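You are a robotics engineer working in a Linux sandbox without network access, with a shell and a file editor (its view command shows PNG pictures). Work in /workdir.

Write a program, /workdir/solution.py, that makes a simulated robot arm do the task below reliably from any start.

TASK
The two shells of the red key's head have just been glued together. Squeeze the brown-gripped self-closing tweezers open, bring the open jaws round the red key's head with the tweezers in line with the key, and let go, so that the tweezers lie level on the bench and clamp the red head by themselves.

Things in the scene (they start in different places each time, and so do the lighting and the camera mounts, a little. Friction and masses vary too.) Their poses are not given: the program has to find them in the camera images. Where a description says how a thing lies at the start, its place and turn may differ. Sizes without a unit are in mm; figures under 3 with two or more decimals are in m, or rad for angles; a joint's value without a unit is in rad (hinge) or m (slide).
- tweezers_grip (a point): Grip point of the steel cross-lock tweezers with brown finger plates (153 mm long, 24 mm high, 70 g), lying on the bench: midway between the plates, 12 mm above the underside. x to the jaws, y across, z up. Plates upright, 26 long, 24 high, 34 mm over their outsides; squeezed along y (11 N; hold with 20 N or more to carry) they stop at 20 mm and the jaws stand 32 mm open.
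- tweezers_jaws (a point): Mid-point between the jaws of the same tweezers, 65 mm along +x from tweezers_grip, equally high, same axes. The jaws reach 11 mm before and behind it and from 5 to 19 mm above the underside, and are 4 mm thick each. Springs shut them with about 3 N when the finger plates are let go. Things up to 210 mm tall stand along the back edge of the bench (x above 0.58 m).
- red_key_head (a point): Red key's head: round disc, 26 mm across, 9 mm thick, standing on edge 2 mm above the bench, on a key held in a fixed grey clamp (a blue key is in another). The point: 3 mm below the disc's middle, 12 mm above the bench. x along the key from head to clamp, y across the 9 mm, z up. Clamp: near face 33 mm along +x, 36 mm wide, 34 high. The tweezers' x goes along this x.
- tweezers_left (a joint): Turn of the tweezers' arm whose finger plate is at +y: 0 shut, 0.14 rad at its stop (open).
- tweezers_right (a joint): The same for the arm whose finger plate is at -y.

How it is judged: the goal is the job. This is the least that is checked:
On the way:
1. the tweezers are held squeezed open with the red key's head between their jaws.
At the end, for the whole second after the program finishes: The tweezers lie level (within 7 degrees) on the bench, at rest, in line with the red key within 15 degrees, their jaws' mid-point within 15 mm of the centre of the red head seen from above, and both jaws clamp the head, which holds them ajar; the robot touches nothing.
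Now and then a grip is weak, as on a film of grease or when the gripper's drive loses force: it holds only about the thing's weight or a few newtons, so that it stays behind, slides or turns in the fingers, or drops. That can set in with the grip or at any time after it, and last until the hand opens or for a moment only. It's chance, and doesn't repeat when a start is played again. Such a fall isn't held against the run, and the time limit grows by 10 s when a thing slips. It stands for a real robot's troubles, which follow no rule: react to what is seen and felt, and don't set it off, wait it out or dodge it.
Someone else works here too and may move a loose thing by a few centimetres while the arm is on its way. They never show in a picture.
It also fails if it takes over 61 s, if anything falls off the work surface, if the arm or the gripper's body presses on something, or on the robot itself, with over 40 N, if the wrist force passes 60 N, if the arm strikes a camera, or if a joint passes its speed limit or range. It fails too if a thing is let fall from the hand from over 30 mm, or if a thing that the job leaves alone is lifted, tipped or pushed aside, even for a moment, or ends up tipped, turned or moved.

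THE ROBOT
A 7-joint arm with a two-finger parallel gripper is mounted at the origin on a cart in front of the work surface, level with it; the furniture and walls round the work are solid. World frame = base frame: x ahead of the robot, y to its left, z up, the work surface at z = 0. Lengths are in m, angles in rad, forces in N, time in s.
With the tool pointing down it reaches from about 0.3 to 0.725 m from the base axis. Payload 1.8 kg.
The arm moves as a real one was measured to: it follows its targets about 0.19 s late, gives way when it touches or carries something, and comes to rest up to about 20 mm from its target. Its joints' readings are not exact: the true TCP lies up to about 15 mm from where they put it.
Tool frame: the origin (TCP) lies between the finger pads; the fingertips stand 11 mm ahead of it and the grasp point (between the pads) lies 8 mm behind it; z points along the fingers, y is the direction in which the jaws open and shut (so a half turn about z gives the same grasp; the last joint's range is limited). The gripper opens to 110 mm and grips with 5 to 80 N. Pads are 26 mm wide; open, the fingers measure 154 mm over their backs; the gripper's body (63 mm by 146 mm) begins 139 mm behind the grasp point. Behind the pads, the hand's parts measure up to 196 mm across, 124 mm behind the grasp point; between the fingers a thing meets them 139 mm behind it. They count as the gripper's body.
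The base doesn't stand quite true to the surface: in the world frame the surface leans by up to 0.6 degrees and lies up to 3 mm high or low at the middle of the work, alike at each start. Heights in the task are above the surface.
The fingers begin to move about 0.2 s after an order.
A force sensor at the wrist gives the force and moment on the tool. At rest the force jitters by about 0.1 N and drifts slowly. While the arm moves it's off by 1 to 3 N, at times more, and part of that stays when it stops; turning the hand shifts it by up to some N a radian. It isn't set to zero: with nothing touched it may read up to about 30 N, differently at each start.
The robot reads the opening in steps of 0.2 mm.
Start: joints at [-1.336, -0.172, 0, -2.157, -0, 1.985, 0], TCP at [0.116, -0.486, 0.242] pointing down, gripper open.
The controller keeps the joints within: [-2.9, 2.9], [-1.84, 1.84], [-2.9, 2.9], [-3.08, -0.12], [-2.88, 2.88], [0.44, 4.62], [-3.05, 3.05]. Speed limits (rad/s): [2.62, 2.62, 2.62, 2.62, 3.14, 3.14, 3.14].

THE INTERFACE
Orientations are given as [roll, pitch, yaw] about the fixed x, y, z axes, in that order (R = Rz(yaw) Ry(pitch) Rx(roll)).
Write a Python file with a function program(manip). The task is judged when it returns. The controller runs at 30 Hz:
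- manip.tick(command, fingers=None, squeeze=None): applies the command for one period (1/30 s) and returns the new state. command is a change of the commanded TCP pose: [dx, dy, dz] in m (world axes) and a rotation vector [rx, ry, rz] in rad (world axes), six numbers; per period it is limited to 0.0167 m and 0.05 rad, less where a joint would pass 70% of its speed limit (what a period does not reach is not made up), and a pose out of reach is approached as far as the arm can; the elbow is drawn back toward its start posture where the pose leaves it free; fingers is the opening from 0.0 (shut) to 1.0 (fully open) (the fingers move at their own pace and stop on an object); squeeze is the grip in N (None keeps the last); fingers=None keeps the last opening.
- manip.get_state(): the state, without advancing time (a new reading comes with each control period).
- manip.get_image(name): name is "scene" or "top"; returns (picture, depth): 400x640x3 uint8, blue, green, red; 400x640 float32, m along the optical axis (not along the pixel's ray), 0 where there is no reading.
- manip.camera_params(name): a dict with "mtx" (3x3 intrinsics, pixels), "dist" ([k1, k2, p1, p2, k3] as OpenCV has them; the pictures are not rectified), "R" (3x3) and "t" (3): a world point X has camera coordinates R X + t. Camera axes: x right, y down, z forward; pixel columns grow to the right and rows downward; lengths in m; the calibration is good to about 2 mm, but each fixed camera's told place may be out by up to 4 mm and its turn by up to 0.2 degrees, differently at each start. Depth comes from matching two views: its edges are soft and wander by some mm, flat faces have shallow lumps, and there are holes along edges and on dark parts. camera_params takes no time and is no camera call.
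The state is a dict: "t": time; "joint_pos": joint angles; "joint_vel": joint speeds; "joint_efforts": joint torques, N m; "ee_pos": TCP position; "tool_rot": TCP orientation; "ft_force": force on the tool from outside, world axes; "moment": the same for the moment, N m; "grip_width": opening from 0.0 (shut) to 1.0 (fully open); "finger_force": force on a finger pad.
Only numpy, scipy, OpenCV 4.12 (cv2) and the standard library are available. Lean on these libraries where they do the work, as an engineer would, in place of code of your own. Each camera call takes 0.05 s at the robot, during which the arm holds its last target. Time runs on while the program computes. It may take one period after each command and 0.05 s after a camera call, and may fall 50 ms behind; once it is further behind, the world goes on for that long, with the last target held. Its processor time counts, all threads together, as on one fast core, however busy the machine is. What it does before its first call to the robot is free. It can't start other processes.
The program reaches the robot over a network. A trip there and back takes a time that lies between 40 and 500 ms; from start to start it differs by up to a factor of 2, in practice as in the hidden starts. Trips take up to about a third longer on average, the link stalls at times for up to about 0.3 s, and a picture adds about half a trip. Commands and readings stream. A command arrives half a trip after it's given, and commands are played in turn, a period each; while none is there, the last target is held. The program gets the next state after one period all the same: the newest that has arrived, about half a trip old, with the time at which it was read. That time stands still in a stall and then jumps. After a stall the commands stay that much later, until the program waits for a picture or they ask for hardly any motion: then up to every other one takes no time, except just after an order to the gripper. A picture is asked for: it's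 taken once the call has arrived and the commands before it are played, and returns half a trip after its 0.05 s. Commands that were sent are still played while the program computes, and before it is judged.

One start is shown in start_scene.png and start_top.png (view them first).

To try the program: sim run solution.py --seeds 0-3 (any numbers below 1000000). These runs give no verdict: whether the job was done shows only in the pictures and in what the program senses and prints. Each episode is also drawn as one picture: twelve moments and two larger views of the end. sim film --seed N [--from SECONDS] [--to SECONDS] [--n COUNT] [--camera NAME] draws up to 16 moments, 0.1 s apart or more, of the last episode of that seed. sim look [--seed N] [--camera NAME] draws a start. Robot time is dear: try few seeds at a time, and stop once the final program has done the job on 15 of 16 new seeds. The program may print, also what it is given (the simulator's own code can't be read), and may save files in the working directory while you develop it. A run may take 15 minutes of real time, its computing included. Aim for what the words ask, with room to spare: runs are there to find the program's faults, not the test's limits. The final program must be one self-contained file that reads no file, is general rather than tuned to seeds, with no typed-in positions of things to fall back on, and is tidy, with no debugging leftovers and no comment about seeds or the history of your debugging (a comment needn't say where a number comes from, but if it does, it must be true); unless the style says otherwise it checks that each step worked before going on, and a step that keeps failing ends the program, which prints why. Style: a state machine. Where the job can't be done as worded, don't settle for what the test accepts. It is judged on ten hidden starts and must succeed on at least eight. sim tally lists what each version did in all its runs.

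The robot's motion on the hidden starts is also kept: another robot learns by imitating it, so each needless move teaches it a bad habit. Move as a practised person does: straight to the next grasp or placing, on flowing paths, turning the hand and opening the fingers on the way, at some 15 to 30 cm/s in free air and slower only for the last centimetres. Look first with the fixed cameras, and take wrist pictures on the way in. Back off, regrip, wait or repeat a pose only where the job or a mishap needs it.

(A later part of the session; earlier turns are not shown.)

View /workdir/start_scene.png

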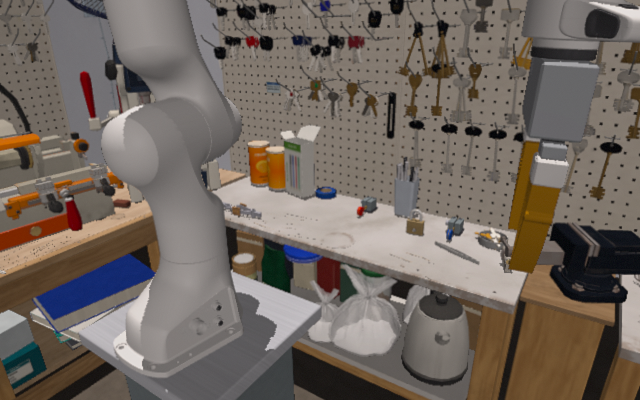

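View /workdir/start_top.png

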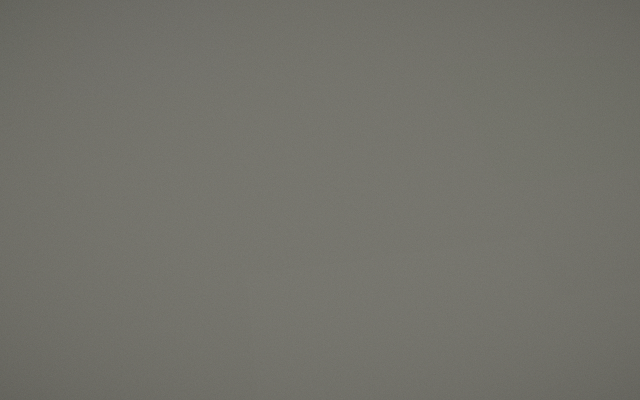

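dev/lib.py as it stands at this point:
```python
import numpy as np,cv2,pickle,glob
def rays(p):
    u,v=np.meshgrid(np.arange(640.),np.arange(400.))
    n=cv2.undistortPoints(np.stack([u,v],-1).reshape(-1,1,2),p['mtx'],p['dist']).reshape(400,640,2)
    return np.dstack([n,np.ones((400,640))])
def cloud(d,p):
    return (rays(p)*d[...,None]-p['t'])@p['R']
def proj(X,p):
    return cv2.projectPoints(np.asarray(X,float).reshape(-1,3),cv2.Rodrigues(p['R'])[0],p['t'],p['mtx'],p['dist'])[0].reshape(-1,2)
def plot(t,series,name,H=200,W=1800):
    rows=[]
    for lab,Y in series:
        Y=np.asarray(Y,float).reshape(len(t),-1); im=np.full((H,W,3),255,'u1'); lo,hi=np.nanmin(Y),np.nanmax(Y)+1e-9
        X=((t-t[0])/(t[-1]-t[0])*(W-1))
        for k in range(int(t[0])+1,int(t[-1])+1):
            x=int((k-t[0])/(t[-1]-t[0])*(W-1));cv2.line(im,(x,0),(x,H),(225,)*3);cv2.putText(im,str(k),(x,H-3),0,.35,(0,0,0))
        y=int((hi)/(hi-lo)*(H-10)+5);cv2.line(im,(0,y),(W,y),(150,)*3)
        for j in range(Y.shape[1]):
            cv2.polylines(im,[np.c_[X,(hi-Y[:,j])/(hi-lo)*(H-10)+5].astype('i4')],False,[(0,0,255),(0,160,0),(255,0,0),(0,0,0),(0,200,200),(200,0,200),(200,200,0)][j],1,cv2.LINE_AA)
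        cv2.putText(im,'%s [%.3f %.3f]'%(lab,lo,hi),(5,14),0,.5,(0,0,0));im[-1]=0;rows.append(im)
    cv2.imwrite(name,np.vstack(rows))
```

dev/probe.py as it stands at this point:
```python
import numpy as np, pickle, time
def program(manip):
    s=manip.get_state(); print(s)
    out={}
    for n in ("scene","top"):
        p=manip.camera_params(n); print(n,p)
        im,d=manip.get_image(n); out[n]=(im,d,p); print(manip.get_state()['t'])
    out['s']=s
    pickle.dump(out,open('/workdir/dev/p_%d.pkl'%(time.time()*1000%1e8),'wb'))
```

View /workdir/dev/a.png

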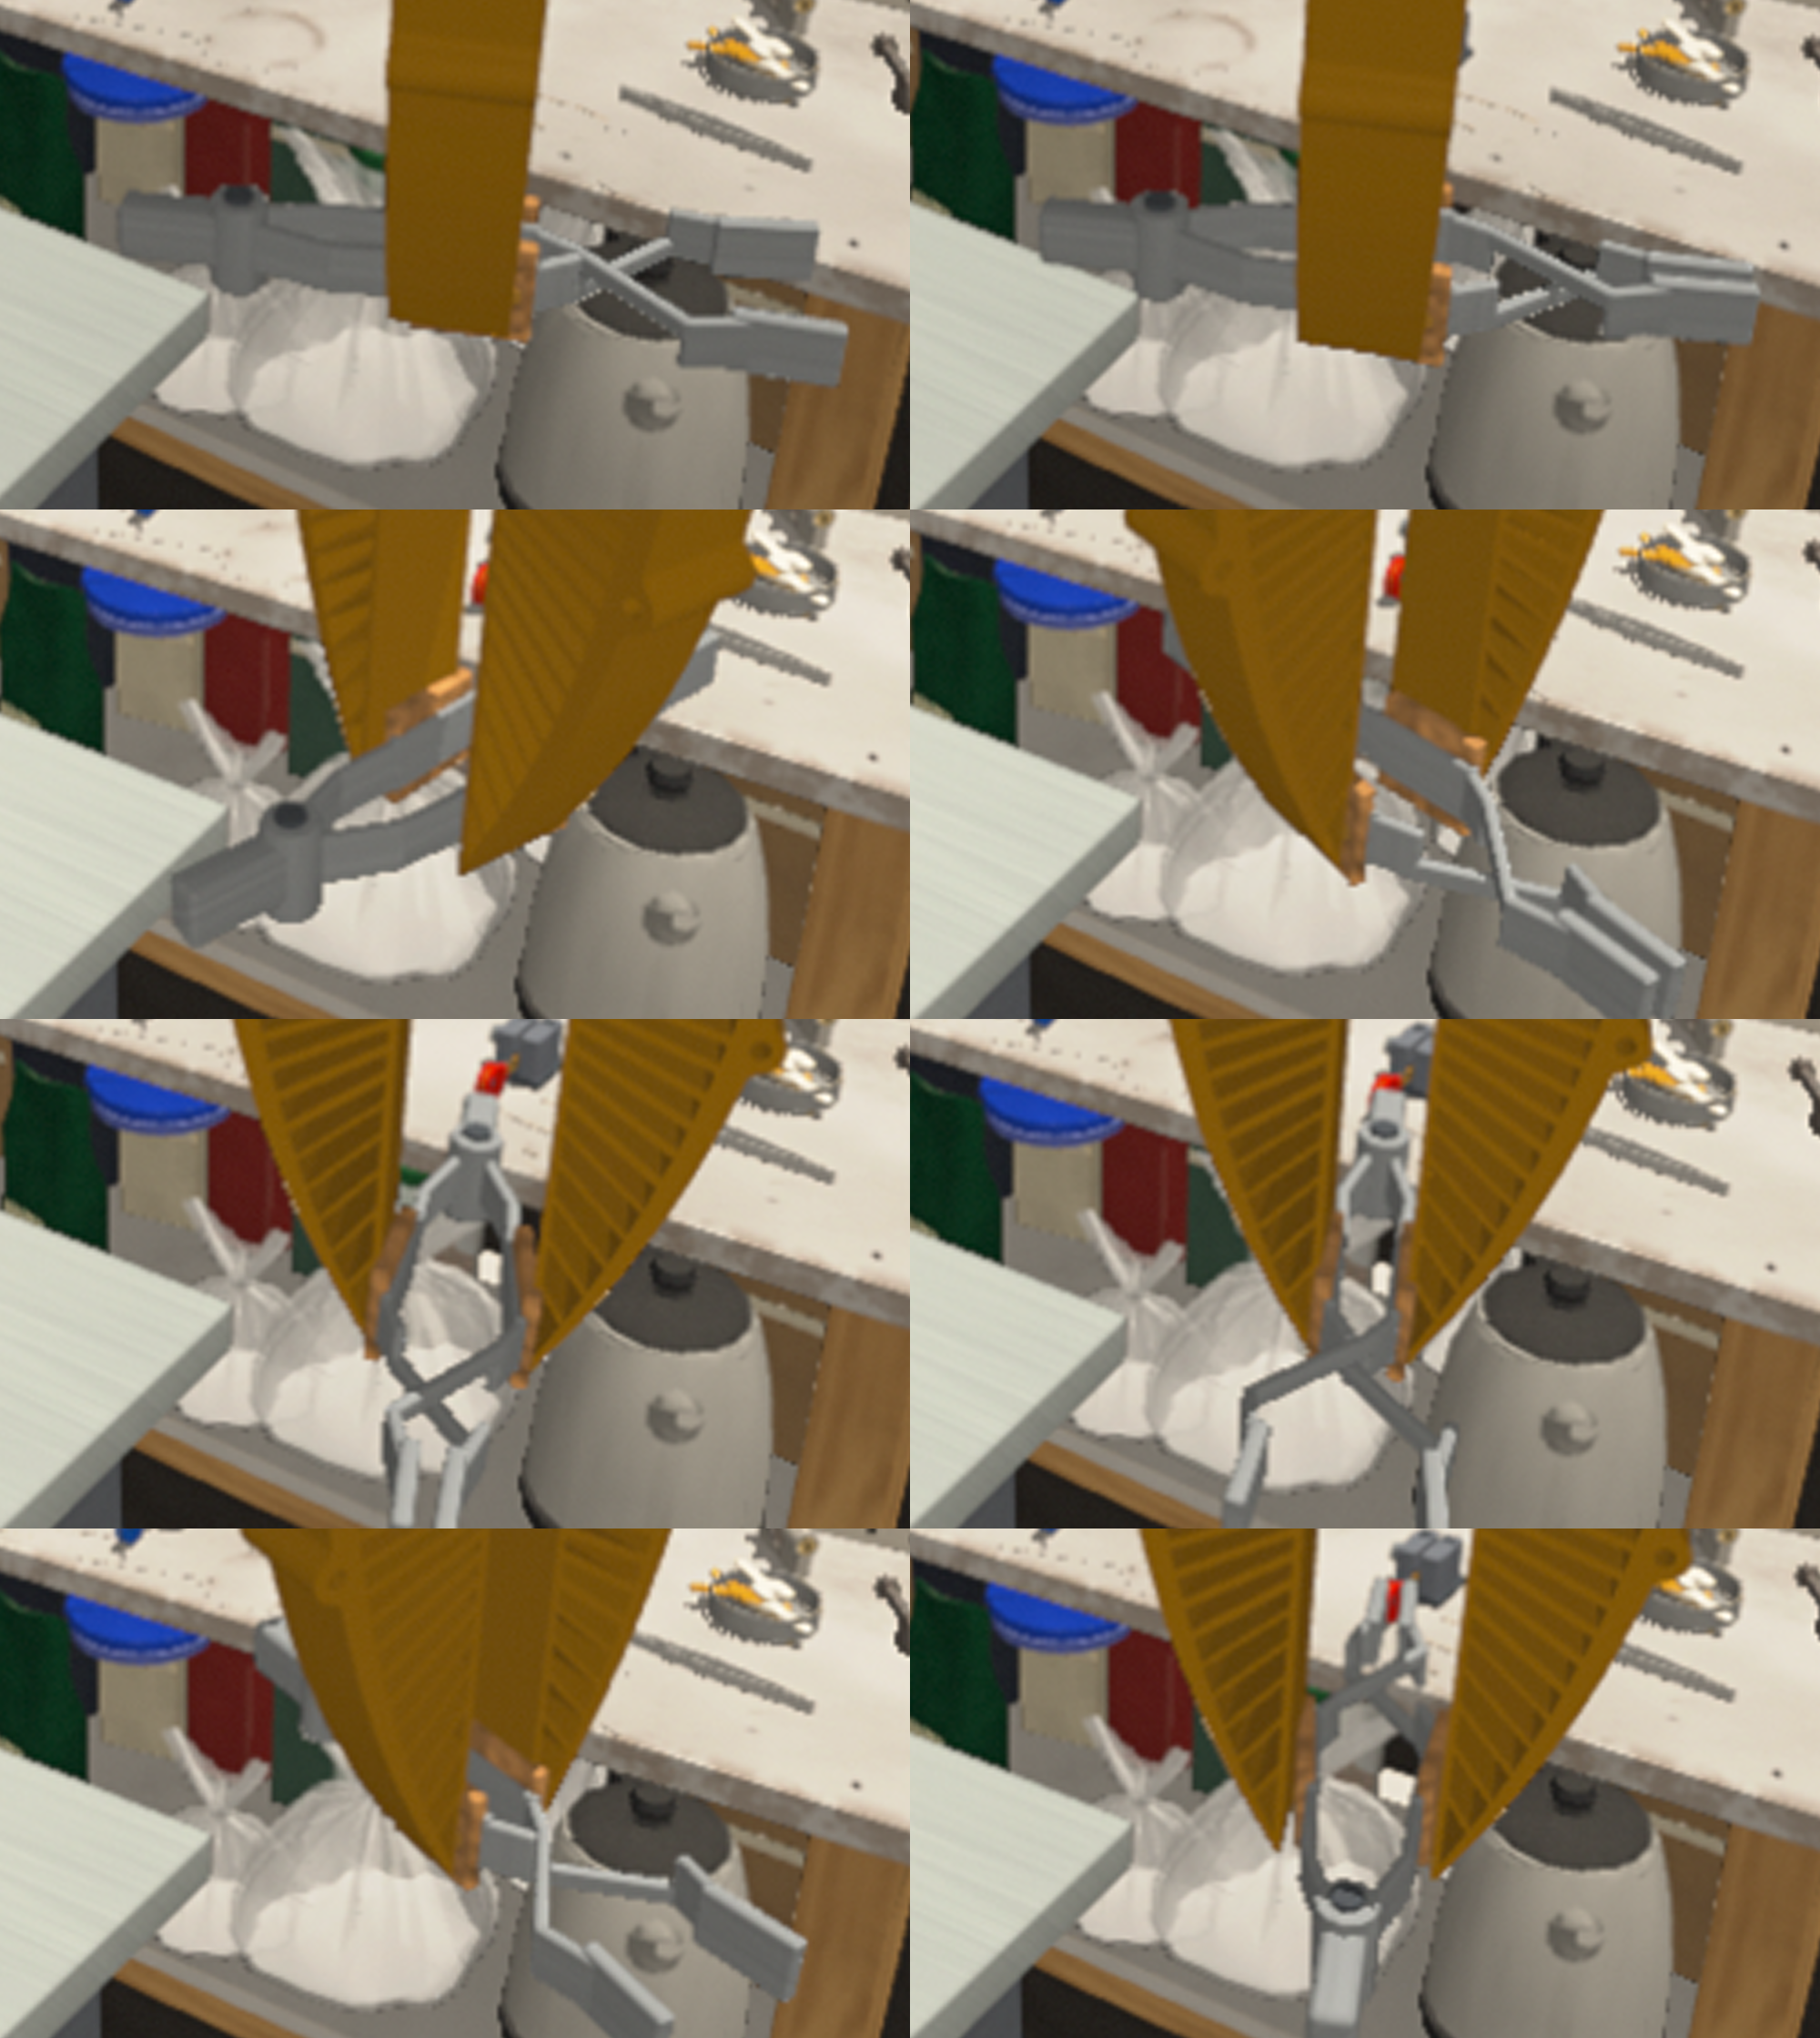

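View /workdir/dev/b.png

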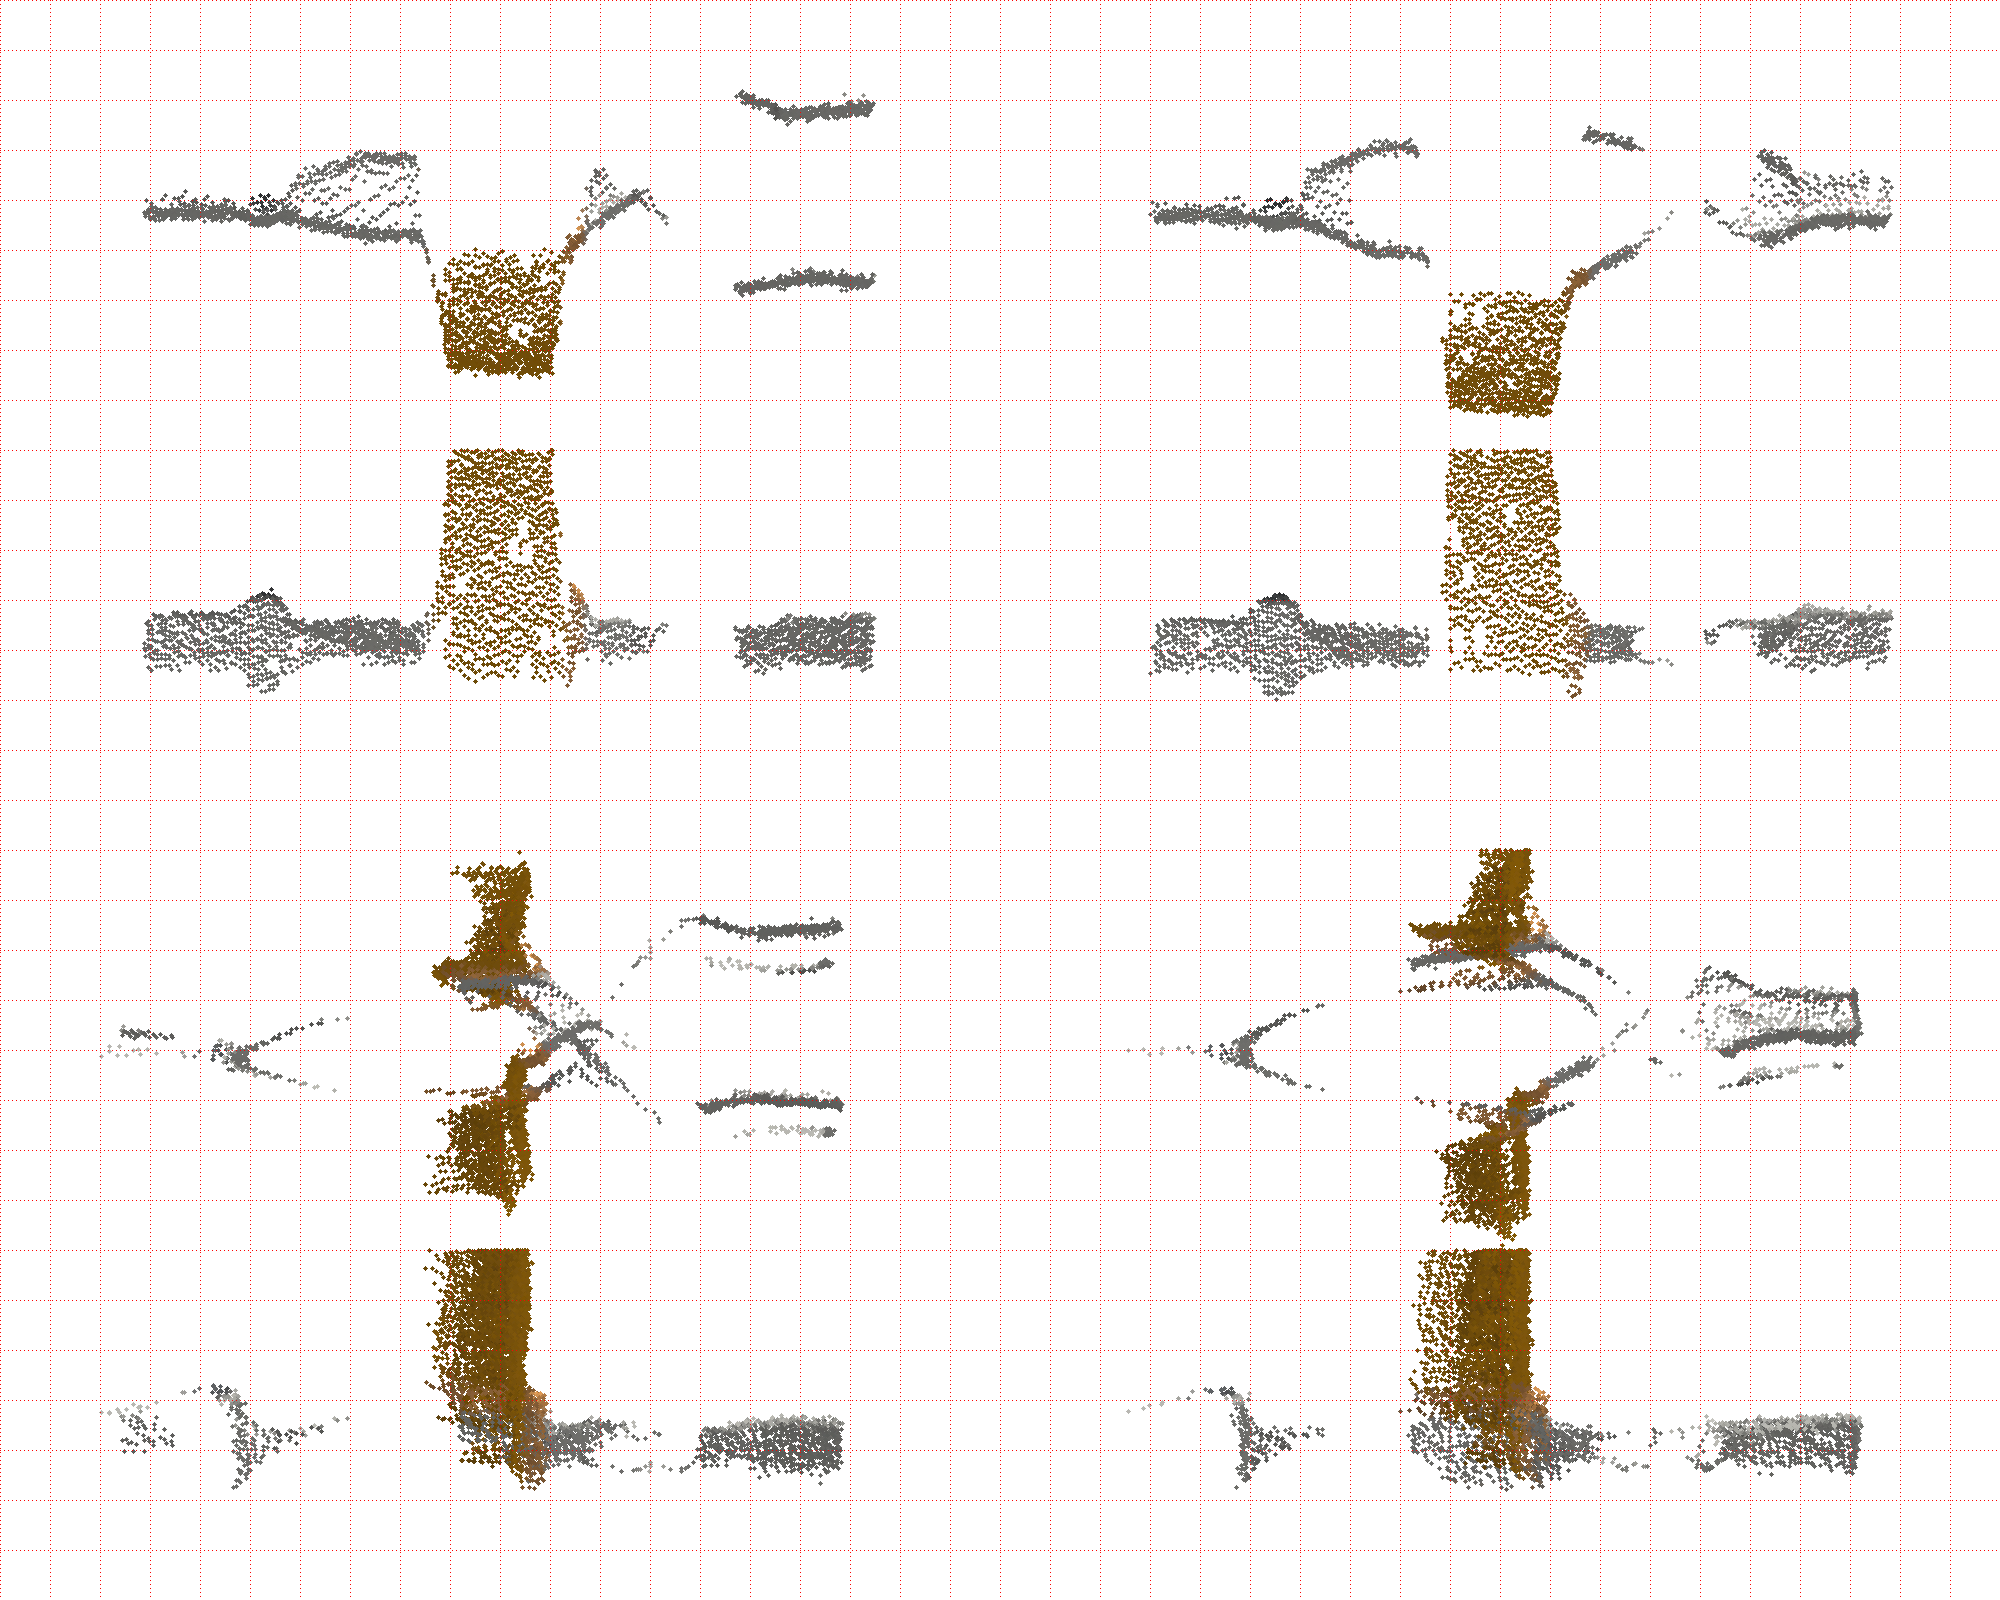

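```bash
cd /workdir/dev; cat > v.py <<'E'
from lib import *
log,pics,p=pickle.load(open('e2.pkl','rb'))
T=[]
for i in (0,1,2,4,5,6):
    im,d,s,n=pics[i];X=cloud(d,p);h=X[...,2]-(.005*(X[...,0]-.47)-.0108*X[...,1]+.00186)
    u,v=proj(s['ee_pos'] if i>1 else [[.463,.24,.02],[.46,.18,.06]][i],p)[0];k=6;M=np.array([[k,0,300-k*u],[0,k,220-k*v]])
    top=.03 if i in(0,4) else .08
    hv=cv2.applyColorMap(np.clip((h+.005)/top*255,0,255).astype('u1'),cv2.COLORMAP_TURBO);hv[d==0]=0
    T.append(np.hstack([cv2.warpAffine(a,M,(500,400),flags=cv2.INTER_NEAREST) for a in(im,hv)]))
cv2.imwrite('a.png',np.vstack([np.hstack(T[i:i+2]) for i in range(0,6,2)]))
im,d,s,n=pics[6];u,v=proj(s['ee_pos'],p)[0].astype(int);np.set_printoptions(linewidth=250)
print((d[v+3:v+20,u-25:u+2]*1000).astype(int))
E
python3 v.py
```

View /workdir/dev/a.png

```text
[[1125 1134 1148 1157 1160 1162 1158 1157 1155 1163 1158 1147 1132 1103 1060 1032 1021 1010 1018    0 1018 1019 1022 1020 1021 1012 1006]
 [1128 1134 1147 1154 1147 1155 1156 1155 1155 1146 1145 1142 1130 1098 1063 1030 1021 1012 1012 1016 1018 1022 1023 1022 1015 1008 1003]
 [1124 1131 1141 1142 1147 1154 1149 1144 1145 1142 1129 1115 1100 1075 1047 1022 1017 1011 1013 1013 1020 1016 1020 1018 1012 1006 1002]
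 [1121 1125 1136 1138 1145 1145 1145 1145 1140 1124 1102    0 1055 1040 1022 1011 1006 1010 1011 1013 1013 1015 1018 1013 1007 1009 1006]
 [1124 1127 1126 1135 1140 1134 1142 1134 1130    0    0    0 1017 1005  995  995  998 1002 1005 1006 1009 1005 1007 1005 1006 1004 1010]
 [1122 1125 1132 1127 1128 1132 1133 1131 1121    0    0    0  995  984  981  983  987  991  998  998 1000 1000 1004 1005 1007 1009 1011]
 [1118 1121 1129 1122 1130 1131 1126 1122 1107    0    0    0  986  977  979  979  984  988  992  994  998 1000 1007 1011 1015 1016 1026]
 [1119 1122 1124 1121 1124 1118 1116 1098 1080    0    0  993  979  976  977  981  980  990  994  998 1006 1020    0 1042    0    0    0]
 [1117 1117 1120 1119 1117 1108 1093    0    0 1012  992  979  974  974  978  981  993 1003 1010 1020 1034    0    0    0    0    0    0]
 [1113 1109 1115 1112 1106 1086 1059 1028 1003  982  972  968  972  976  978  991    0    0    0 1056    0 1089 1094 1090 1095 1096 1105]
 [1108 1108 1109 1103 1083 1055 1022  993  976  969  964  965  971  980  982 1002    0 1063 1081 1088 1095 1097 1099 1098 1097 1098 1102]
 [1100 1104 1098 1088 1060 1027  997    0  969  962  969  972  977  982  993    0    0 1078 1090 1094 1089 1091 1095 1093 1097 1093 1096]
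 [1098 1095 1086 1076 1052 1009  984  972  967  969  977  985  996  996 1003    0 1057 1079 1084 1089 1088 1090 1087 1091 1089 1091 1089]
 [1088 1089 1083 1071 1043 1012  990  979  981  986 1000 1015 1024 1028    0    0 1066 1075 1084 1082 1084 1085 1084 1085 1085 1088 1082]
 [1085 1087 1077 1073 1045 1027 1010 1004 1007 1019 1033 1052    0    0    0 1064 1074 1077 1078 1077 1076 1078 1074 1079 1079 1078 1080]
 [1075 1076 1078 1070 1062 1053 1040 1042 1043 1052 1060 1064 1069 1066 1065 1072 1073 1073 1072 1074 1073 1072 1069 1070 1076 1076 1076]
 [1072 1075 1068 1068 1067 1063 1059 1063 1060 1060 1063 1066 1065 1068 1067 1068 1069 1071 1069 1067 1065 1071 1070 1068 1076 1070 1073]]
```

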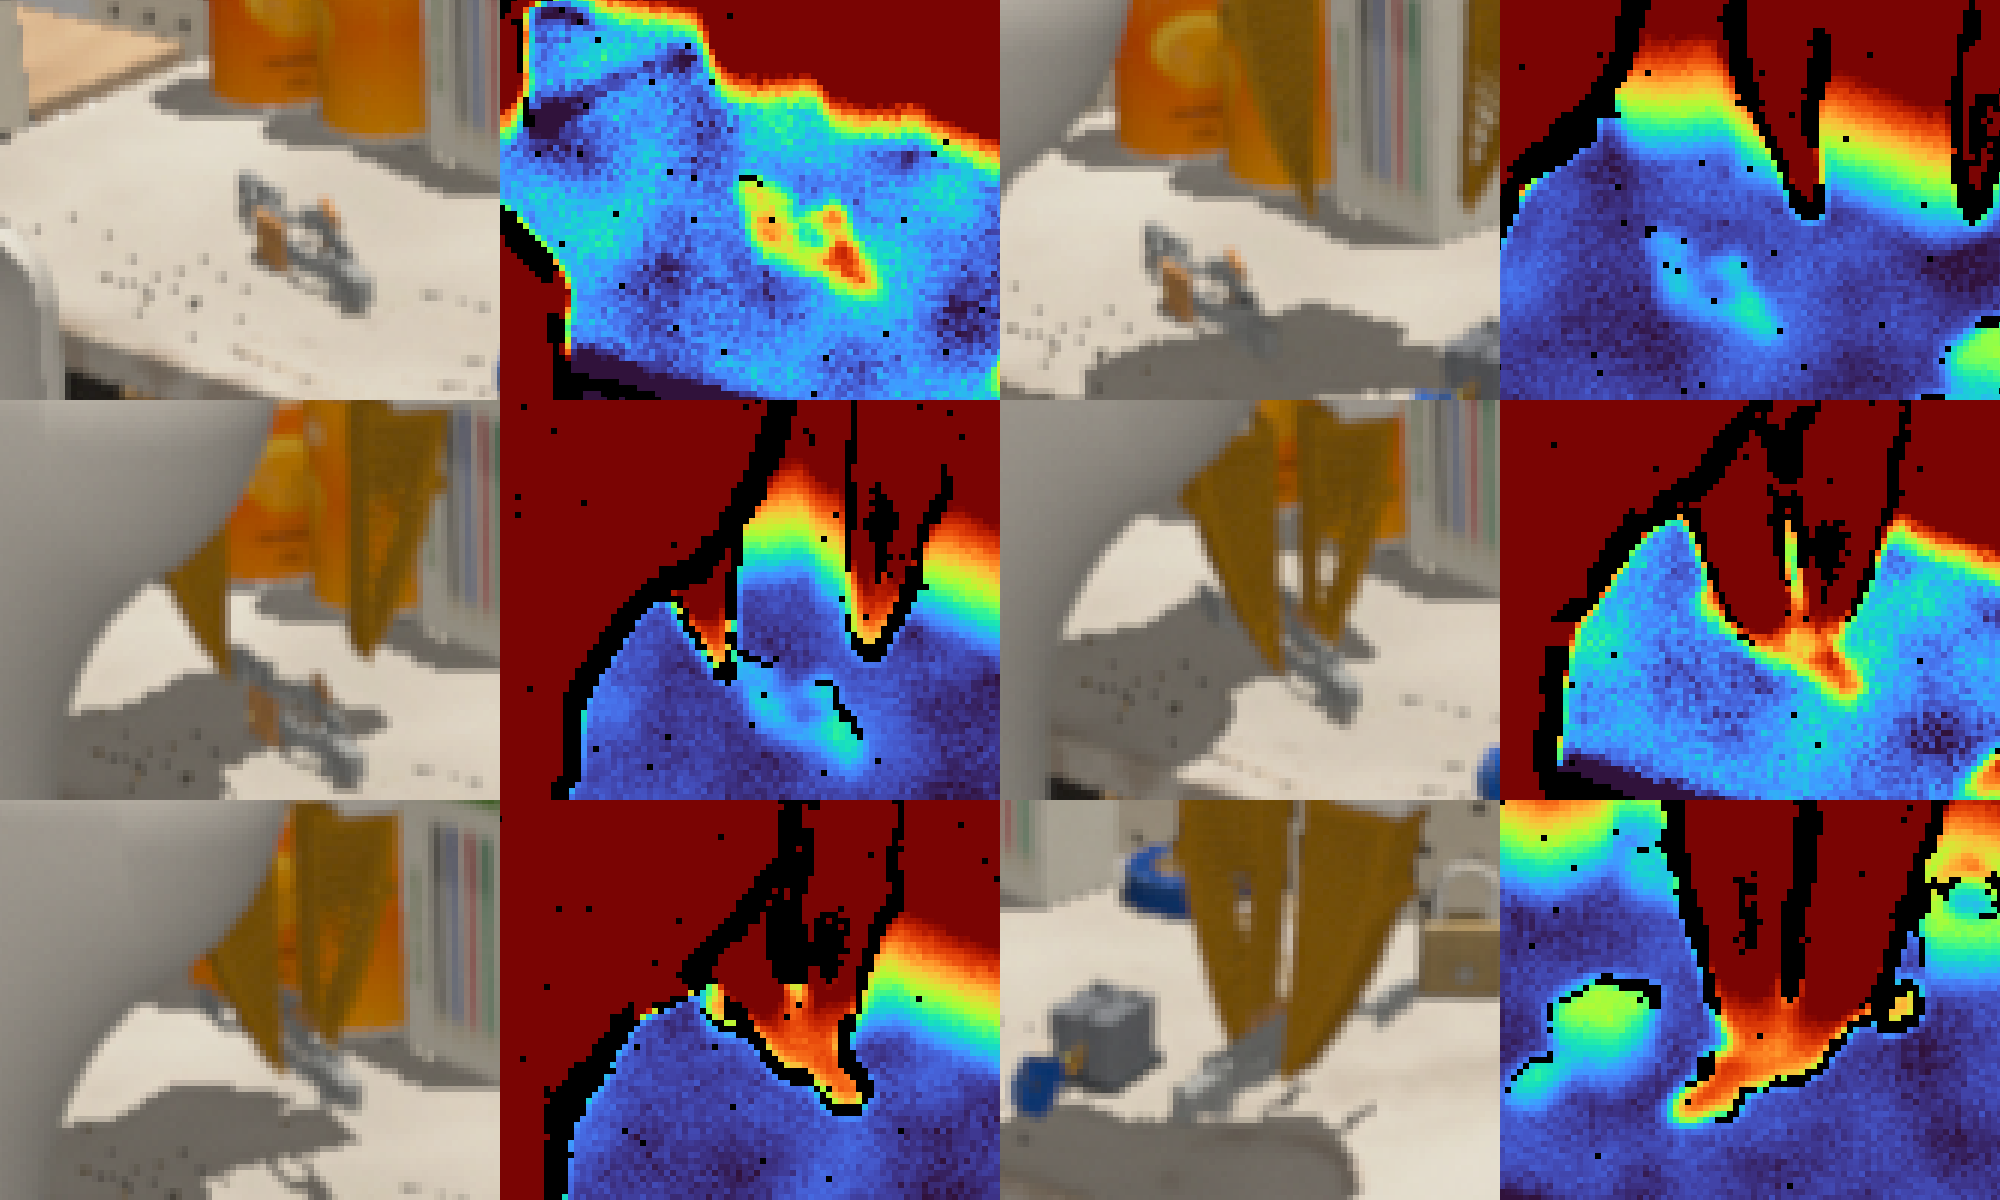

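```bash
cd /workdir/dev; cat > core.py <<'E'
import numpy as np, cv2
from scipy.spatial.transform import Rotation
MM=1e-3
STEEL,BROWN,ORANGE,RED,GREY=range(5)
FACES = np.array([[3, 2, 1, 0], [4, 5, 6, 7], [0, 1, 5, 4], [1, 2, 6, 5], [2, 3, 7, 6], [3, 0, 4, 7]])
class Shape:
    def __init__(s,quads,mat): s.quads,s.mat=quads,mat
    def __add__(s,o): return Shape(np.concatenate([s.quads,o.quads]),np.concatenate([s.mat,o.mat]))
    def at(s,R,p): return Shape(s.quads@R.T+p,s.mat)
def block(corners,mat):
    c=np.array(corners,float)*MM;q=c[FACES]
    n=np.cross(q[:,2]-q[:,0],q[:,3]-q[:,1]);inward=(n*(q.mean(1)-c.mean(0))).sum(1)<0
    q[inward]=q[inward,::-1]
    return Shape(q,np.full(6,mat))
def rect(hx,y0,y1,z): return [(-hx,y0,z),(hx,y0,z),(hx,y1,z),(-hx,y1,z)]
def join(parts): return Shape(np.concatenate([p.quads for p in parts]),np.concatenate([p.mat for p in parts]))
def bar(a,b,t,z0,z1,mat):
    a,b=np.array(a,float),np.array(b,float);d=(b-a)/np.linalg.norm(b-a);n=np.array([-d[1],d[0]])*t/2
    return block([(*c,z) for z in(z0,z1) for c in(a-n,b-n,b+n,a+n)],mat)
HS=np.array([1.5,17.5,31.5,40,-102,11.5,13,24,73,-147,-215,14,13,43,-128.])
def hand(w,S=HS):
    y0,y1,y2,y3,zt,h0,h1,bx,by,bz0,bz1,wx,wy0,wy1,wz=S
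    P=[block(rect(bx,-by,by,bz0)+rect(bx,-by,by,bz1),GREY)]
    for s in(1,-1):
        L=[rect(h0+(h1-h0)*(11-z)/113,s*w/2,s*(w/2+y),z) for y,z in((y0,11),(y1,-18),(y2,-55),(y3,zt))]
        P+=[block(a+b,ORANGE) for a,b in zip(L,L[1:])]
        P.append(block(rect(wx,s*(w/2+wy0),s*(w/2+wy1),zt)+rect(wx,s*(w/2+wy0),s*(w/2+wy1),wz),GREY))
        P.append(block(rect(10,s*(w/2+wy0),s*(w/2+wy1-6),wz)+rect(10,s*(w/2+wy0),s*(w/2+wy1-6),bz0),GREY))
    return join(P)
def Rz(a): return np.array([[np.cos(a),-np.sin(a),0],[np.sin(a),np.cos(a),0],[0,0,1]])
def tweezers(ang):
    P=[bar((-77,0),(-54,0),7,5,19,STEEL),bar((-55,0),(-45,0),10,0,23,STEEL)]
    piv=np.array([-50*MM,0,0])
    for s in(1,-1):
        m=lambda x,y:(x,s*y);zz=(13.5,18) if s>0 else (6,10.5)
        A=join([bar(m(-13,13.7),m(13,17.3),3,0,24,BROWN),bar(m(-46,3),m(-29,9.5),3,6,18,STEEL),bar(m(-29,9.5),m(-12,11),3,6,18,STEEL),
         bar(m(-12,11),m(12,14),3,6,18,STEEL),bar(m(12,14),m(22,11),3,6,18,STEEL),bar(m(22,11),m(45,-7),3,*zz,STEEL),bar(m(45,-7),m(55,-3),3,6,18,STEEL),bar(m(54,-2.5),m(76,-2),4,5,19,STEEL)])
        R=Rz(-s*ang);P.append(A.at(R,piv-R@piv))
    return join(P)
class Cam:
    def __init__(s,p):
        s.K,s.R,s.t=p['mtx'],p['R'],p['t'];s.pos=-s.R.T@s.t
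        s.map=cv2.initUndistortRectifyMap(s.K,p['dist'],None,s.K,(640,400),cv2.CV_32FC1)
    def rectify(s,im,d):
        w=lambda a:cv2.remap(a.astype('f4'),*s.map,cv2.INTER_LINEAR)
        v=w(d>0);return w(im),np.where(v>.5,w(d)/np.maximum(v,.5),np.nan).astype('f4')
    def pix(s,X):
        c=(X@s.R.T+s.t)@s.K.T;return c[...,:2]/c[...,2:]
    def window(s,shape,m):
        uv=s.pix(shape.quads).reshape(-1,2);lo=np.clip(uv.min(0)-m,0,(636,396)).astype(int);hi=np.clip(uv.max(0)+m,lo+4,(640,400)).astype(int)
        return np.s_[lo[1]:hi[1],lo[0]:hi[0]]
    def render(s,shape,win,k=3):
        q=(shape.quads@s.R.T+s.t)
        n=np.cross(q[:,2]-q[:,0],q[:,3]-q[:,1]);c=q.mean(1);off=(n*c).sum(1)
        order=np.flatnonzero(off<0);order=order[np.argsort(-c[order,2])]
        q=q[order]@s.K.T;o=np.array([win[1].start,win[0].start]);h,w=win[0].stop-o[1],win[1].stop-o[0]
        uv=np.rint(((q[...,:2]/q[...,2:]-o+.5)*k-.5)*16).astype('i4')
        idx=np.zeros((h*k,w*k),'u1')
        for i,poly in enumerate(uv,1): cv2.fillConvexPoly(idx,poly,i,cv2.LINE_8,4)
        pl=np.vstack([np.zeros(3),n[order]@np.linalg.inv(s.K)/off[order,None]]).astype('f4')
        lim=np.vstack([[0,0],np.c_[1/q[...,2].max(1),1/q[...,2].min(1)]]).astype('f4')
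        return idx,pl,lim,np.r_[-1,shape.mat[order]],o
E
cat > v.py <<'E'
from lib import *
from core import *
log,pics,p=pickle.load(open('e2.pkl','rb'));C=Cam(p)
T=[]
for i in (7,12,13,14,15,16):
    im,d,s,n=pics[i];im,d=C.rectify(im,d);R=Rotation.from_euler('xyz',s['tool_rot']).as_matrix();w=s['grip_width']*110
    P=s['ee_pos']+np.array([3.5,2.5,-7.5])*MM
    sh=(hand(w)+tweezers(.14 if w<25 else .025).at(np.diag([1,-1,-1]),np.array([4,0,13])*MM)).at(R,P)
    u,v=C.pix(P).astype(int);win=np.s_[v-80:v+60,u-120:u+120]
    idx=C.render(sh,win,4)[0];o=cv2.resize(im[win],None,fx=4,fy=4,interpolation=cv2.INTER_CUBIC).clip(0,255).astype('u1')
    o[(idx!=np.roll(idx,1,0))|(idx!=np.roll(idx,1,1))]=(0,255,0);T.append(o)
cv2.imwrite('a.png',np.vstack([np.hstack(T[i:i+2]) for i in range(0,6,2)]))
E
python3 v.py
```

View /workdir/dev/a.png

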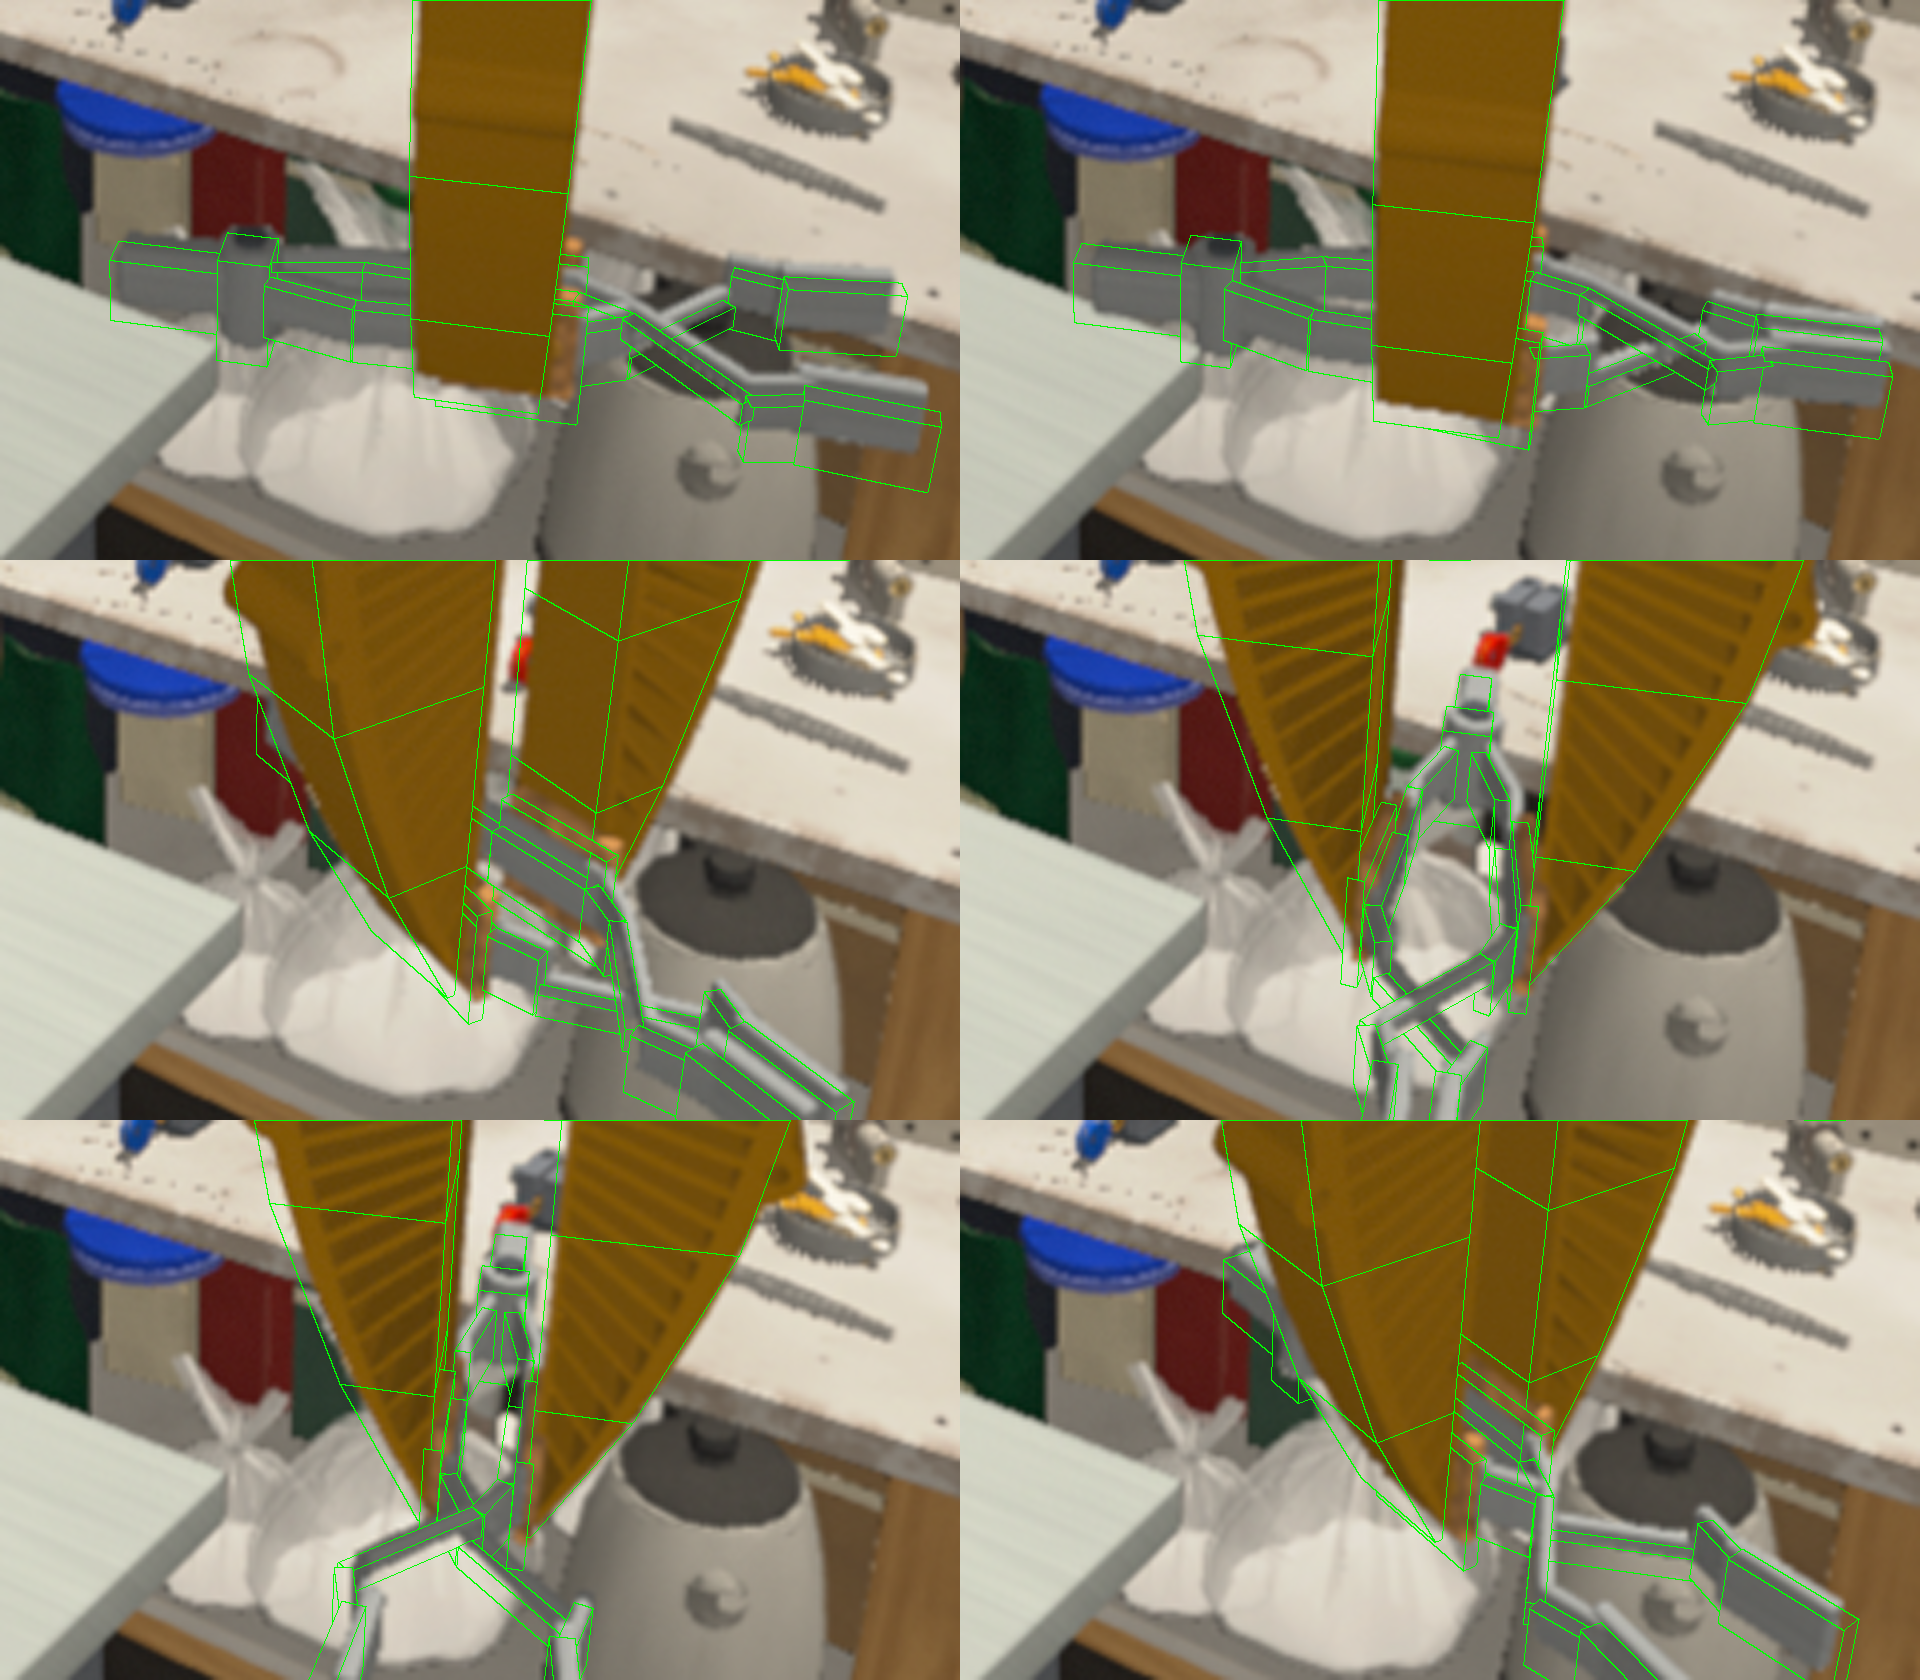

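```bash
cd /workdir; mkdir -p dev/st; cat > dev/probe.py <<'E'
import numpy as np, pickle, time
def program(manip):
    p=manip.camera_params('scene');im,d=manip.get_image('scene');s=manip.get_state()
    n='%d'%abs(p['t'][0]*1e6);print(n,s['t'])
    pickle.dump((im,d,s,p),open('/workdir/dev/st/%s.pkl'%n,'wb'))
E
sim run dev/probe.py --seeds 0,8,10,11,20,21,22,25,28,30,32,33,35,37,42,43,44,45,47,50,52,56,59,60,65,67 > dev/log.txt; cd dev; python3 - <<'E'
import re,os
for s,n,t in re.findall(r'seed (\d+): ran.*?printed:\s+(\d+) (\S+)',open('log.txt').read(),re.S): os.rename('st/%s.pkl'%n,'st/s%03d.pkl'%int(s));print(s,t,end='; ')
E
tail -3 log.txt; ls st
```

```text
0 0.3167; 8 0.2583; 10 0.25; 11 0.225; 20 0.225; 21 0.275; 22 0.2667; 25 0.3083; 28 0.2583; 30 0.2083; 32 0.2167; 33 0.2833; 35 0.2917; 37 0.1833; 42 0.2; 43 0.2583; 44 0.2333; 45 0.2583; 47 0.1917; 50 0.2667; 52 0.2583; 56 0.2917; 59 0.1917; 60 0.2667; 65 0.2583; 67 0.2;   printed:
    206357 0.2
26 run
s000.pkl
s008.pkl
s010.pkl
s011.pkl
s020.pkl
s021.pkl
s022.pkl
s025.pkl
s028.pkl
s030.pkl
s032.pkl
s033.pkl
s035.pkl
s037.pkl
s042.pkl
s043.pkl
s044.pkl
s045.pkl
s047.pkl
s050.pkl
s052.pkl
s056.pkl
s059.pkl
s060.pkl
s065.pkl
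s067.pkl
```

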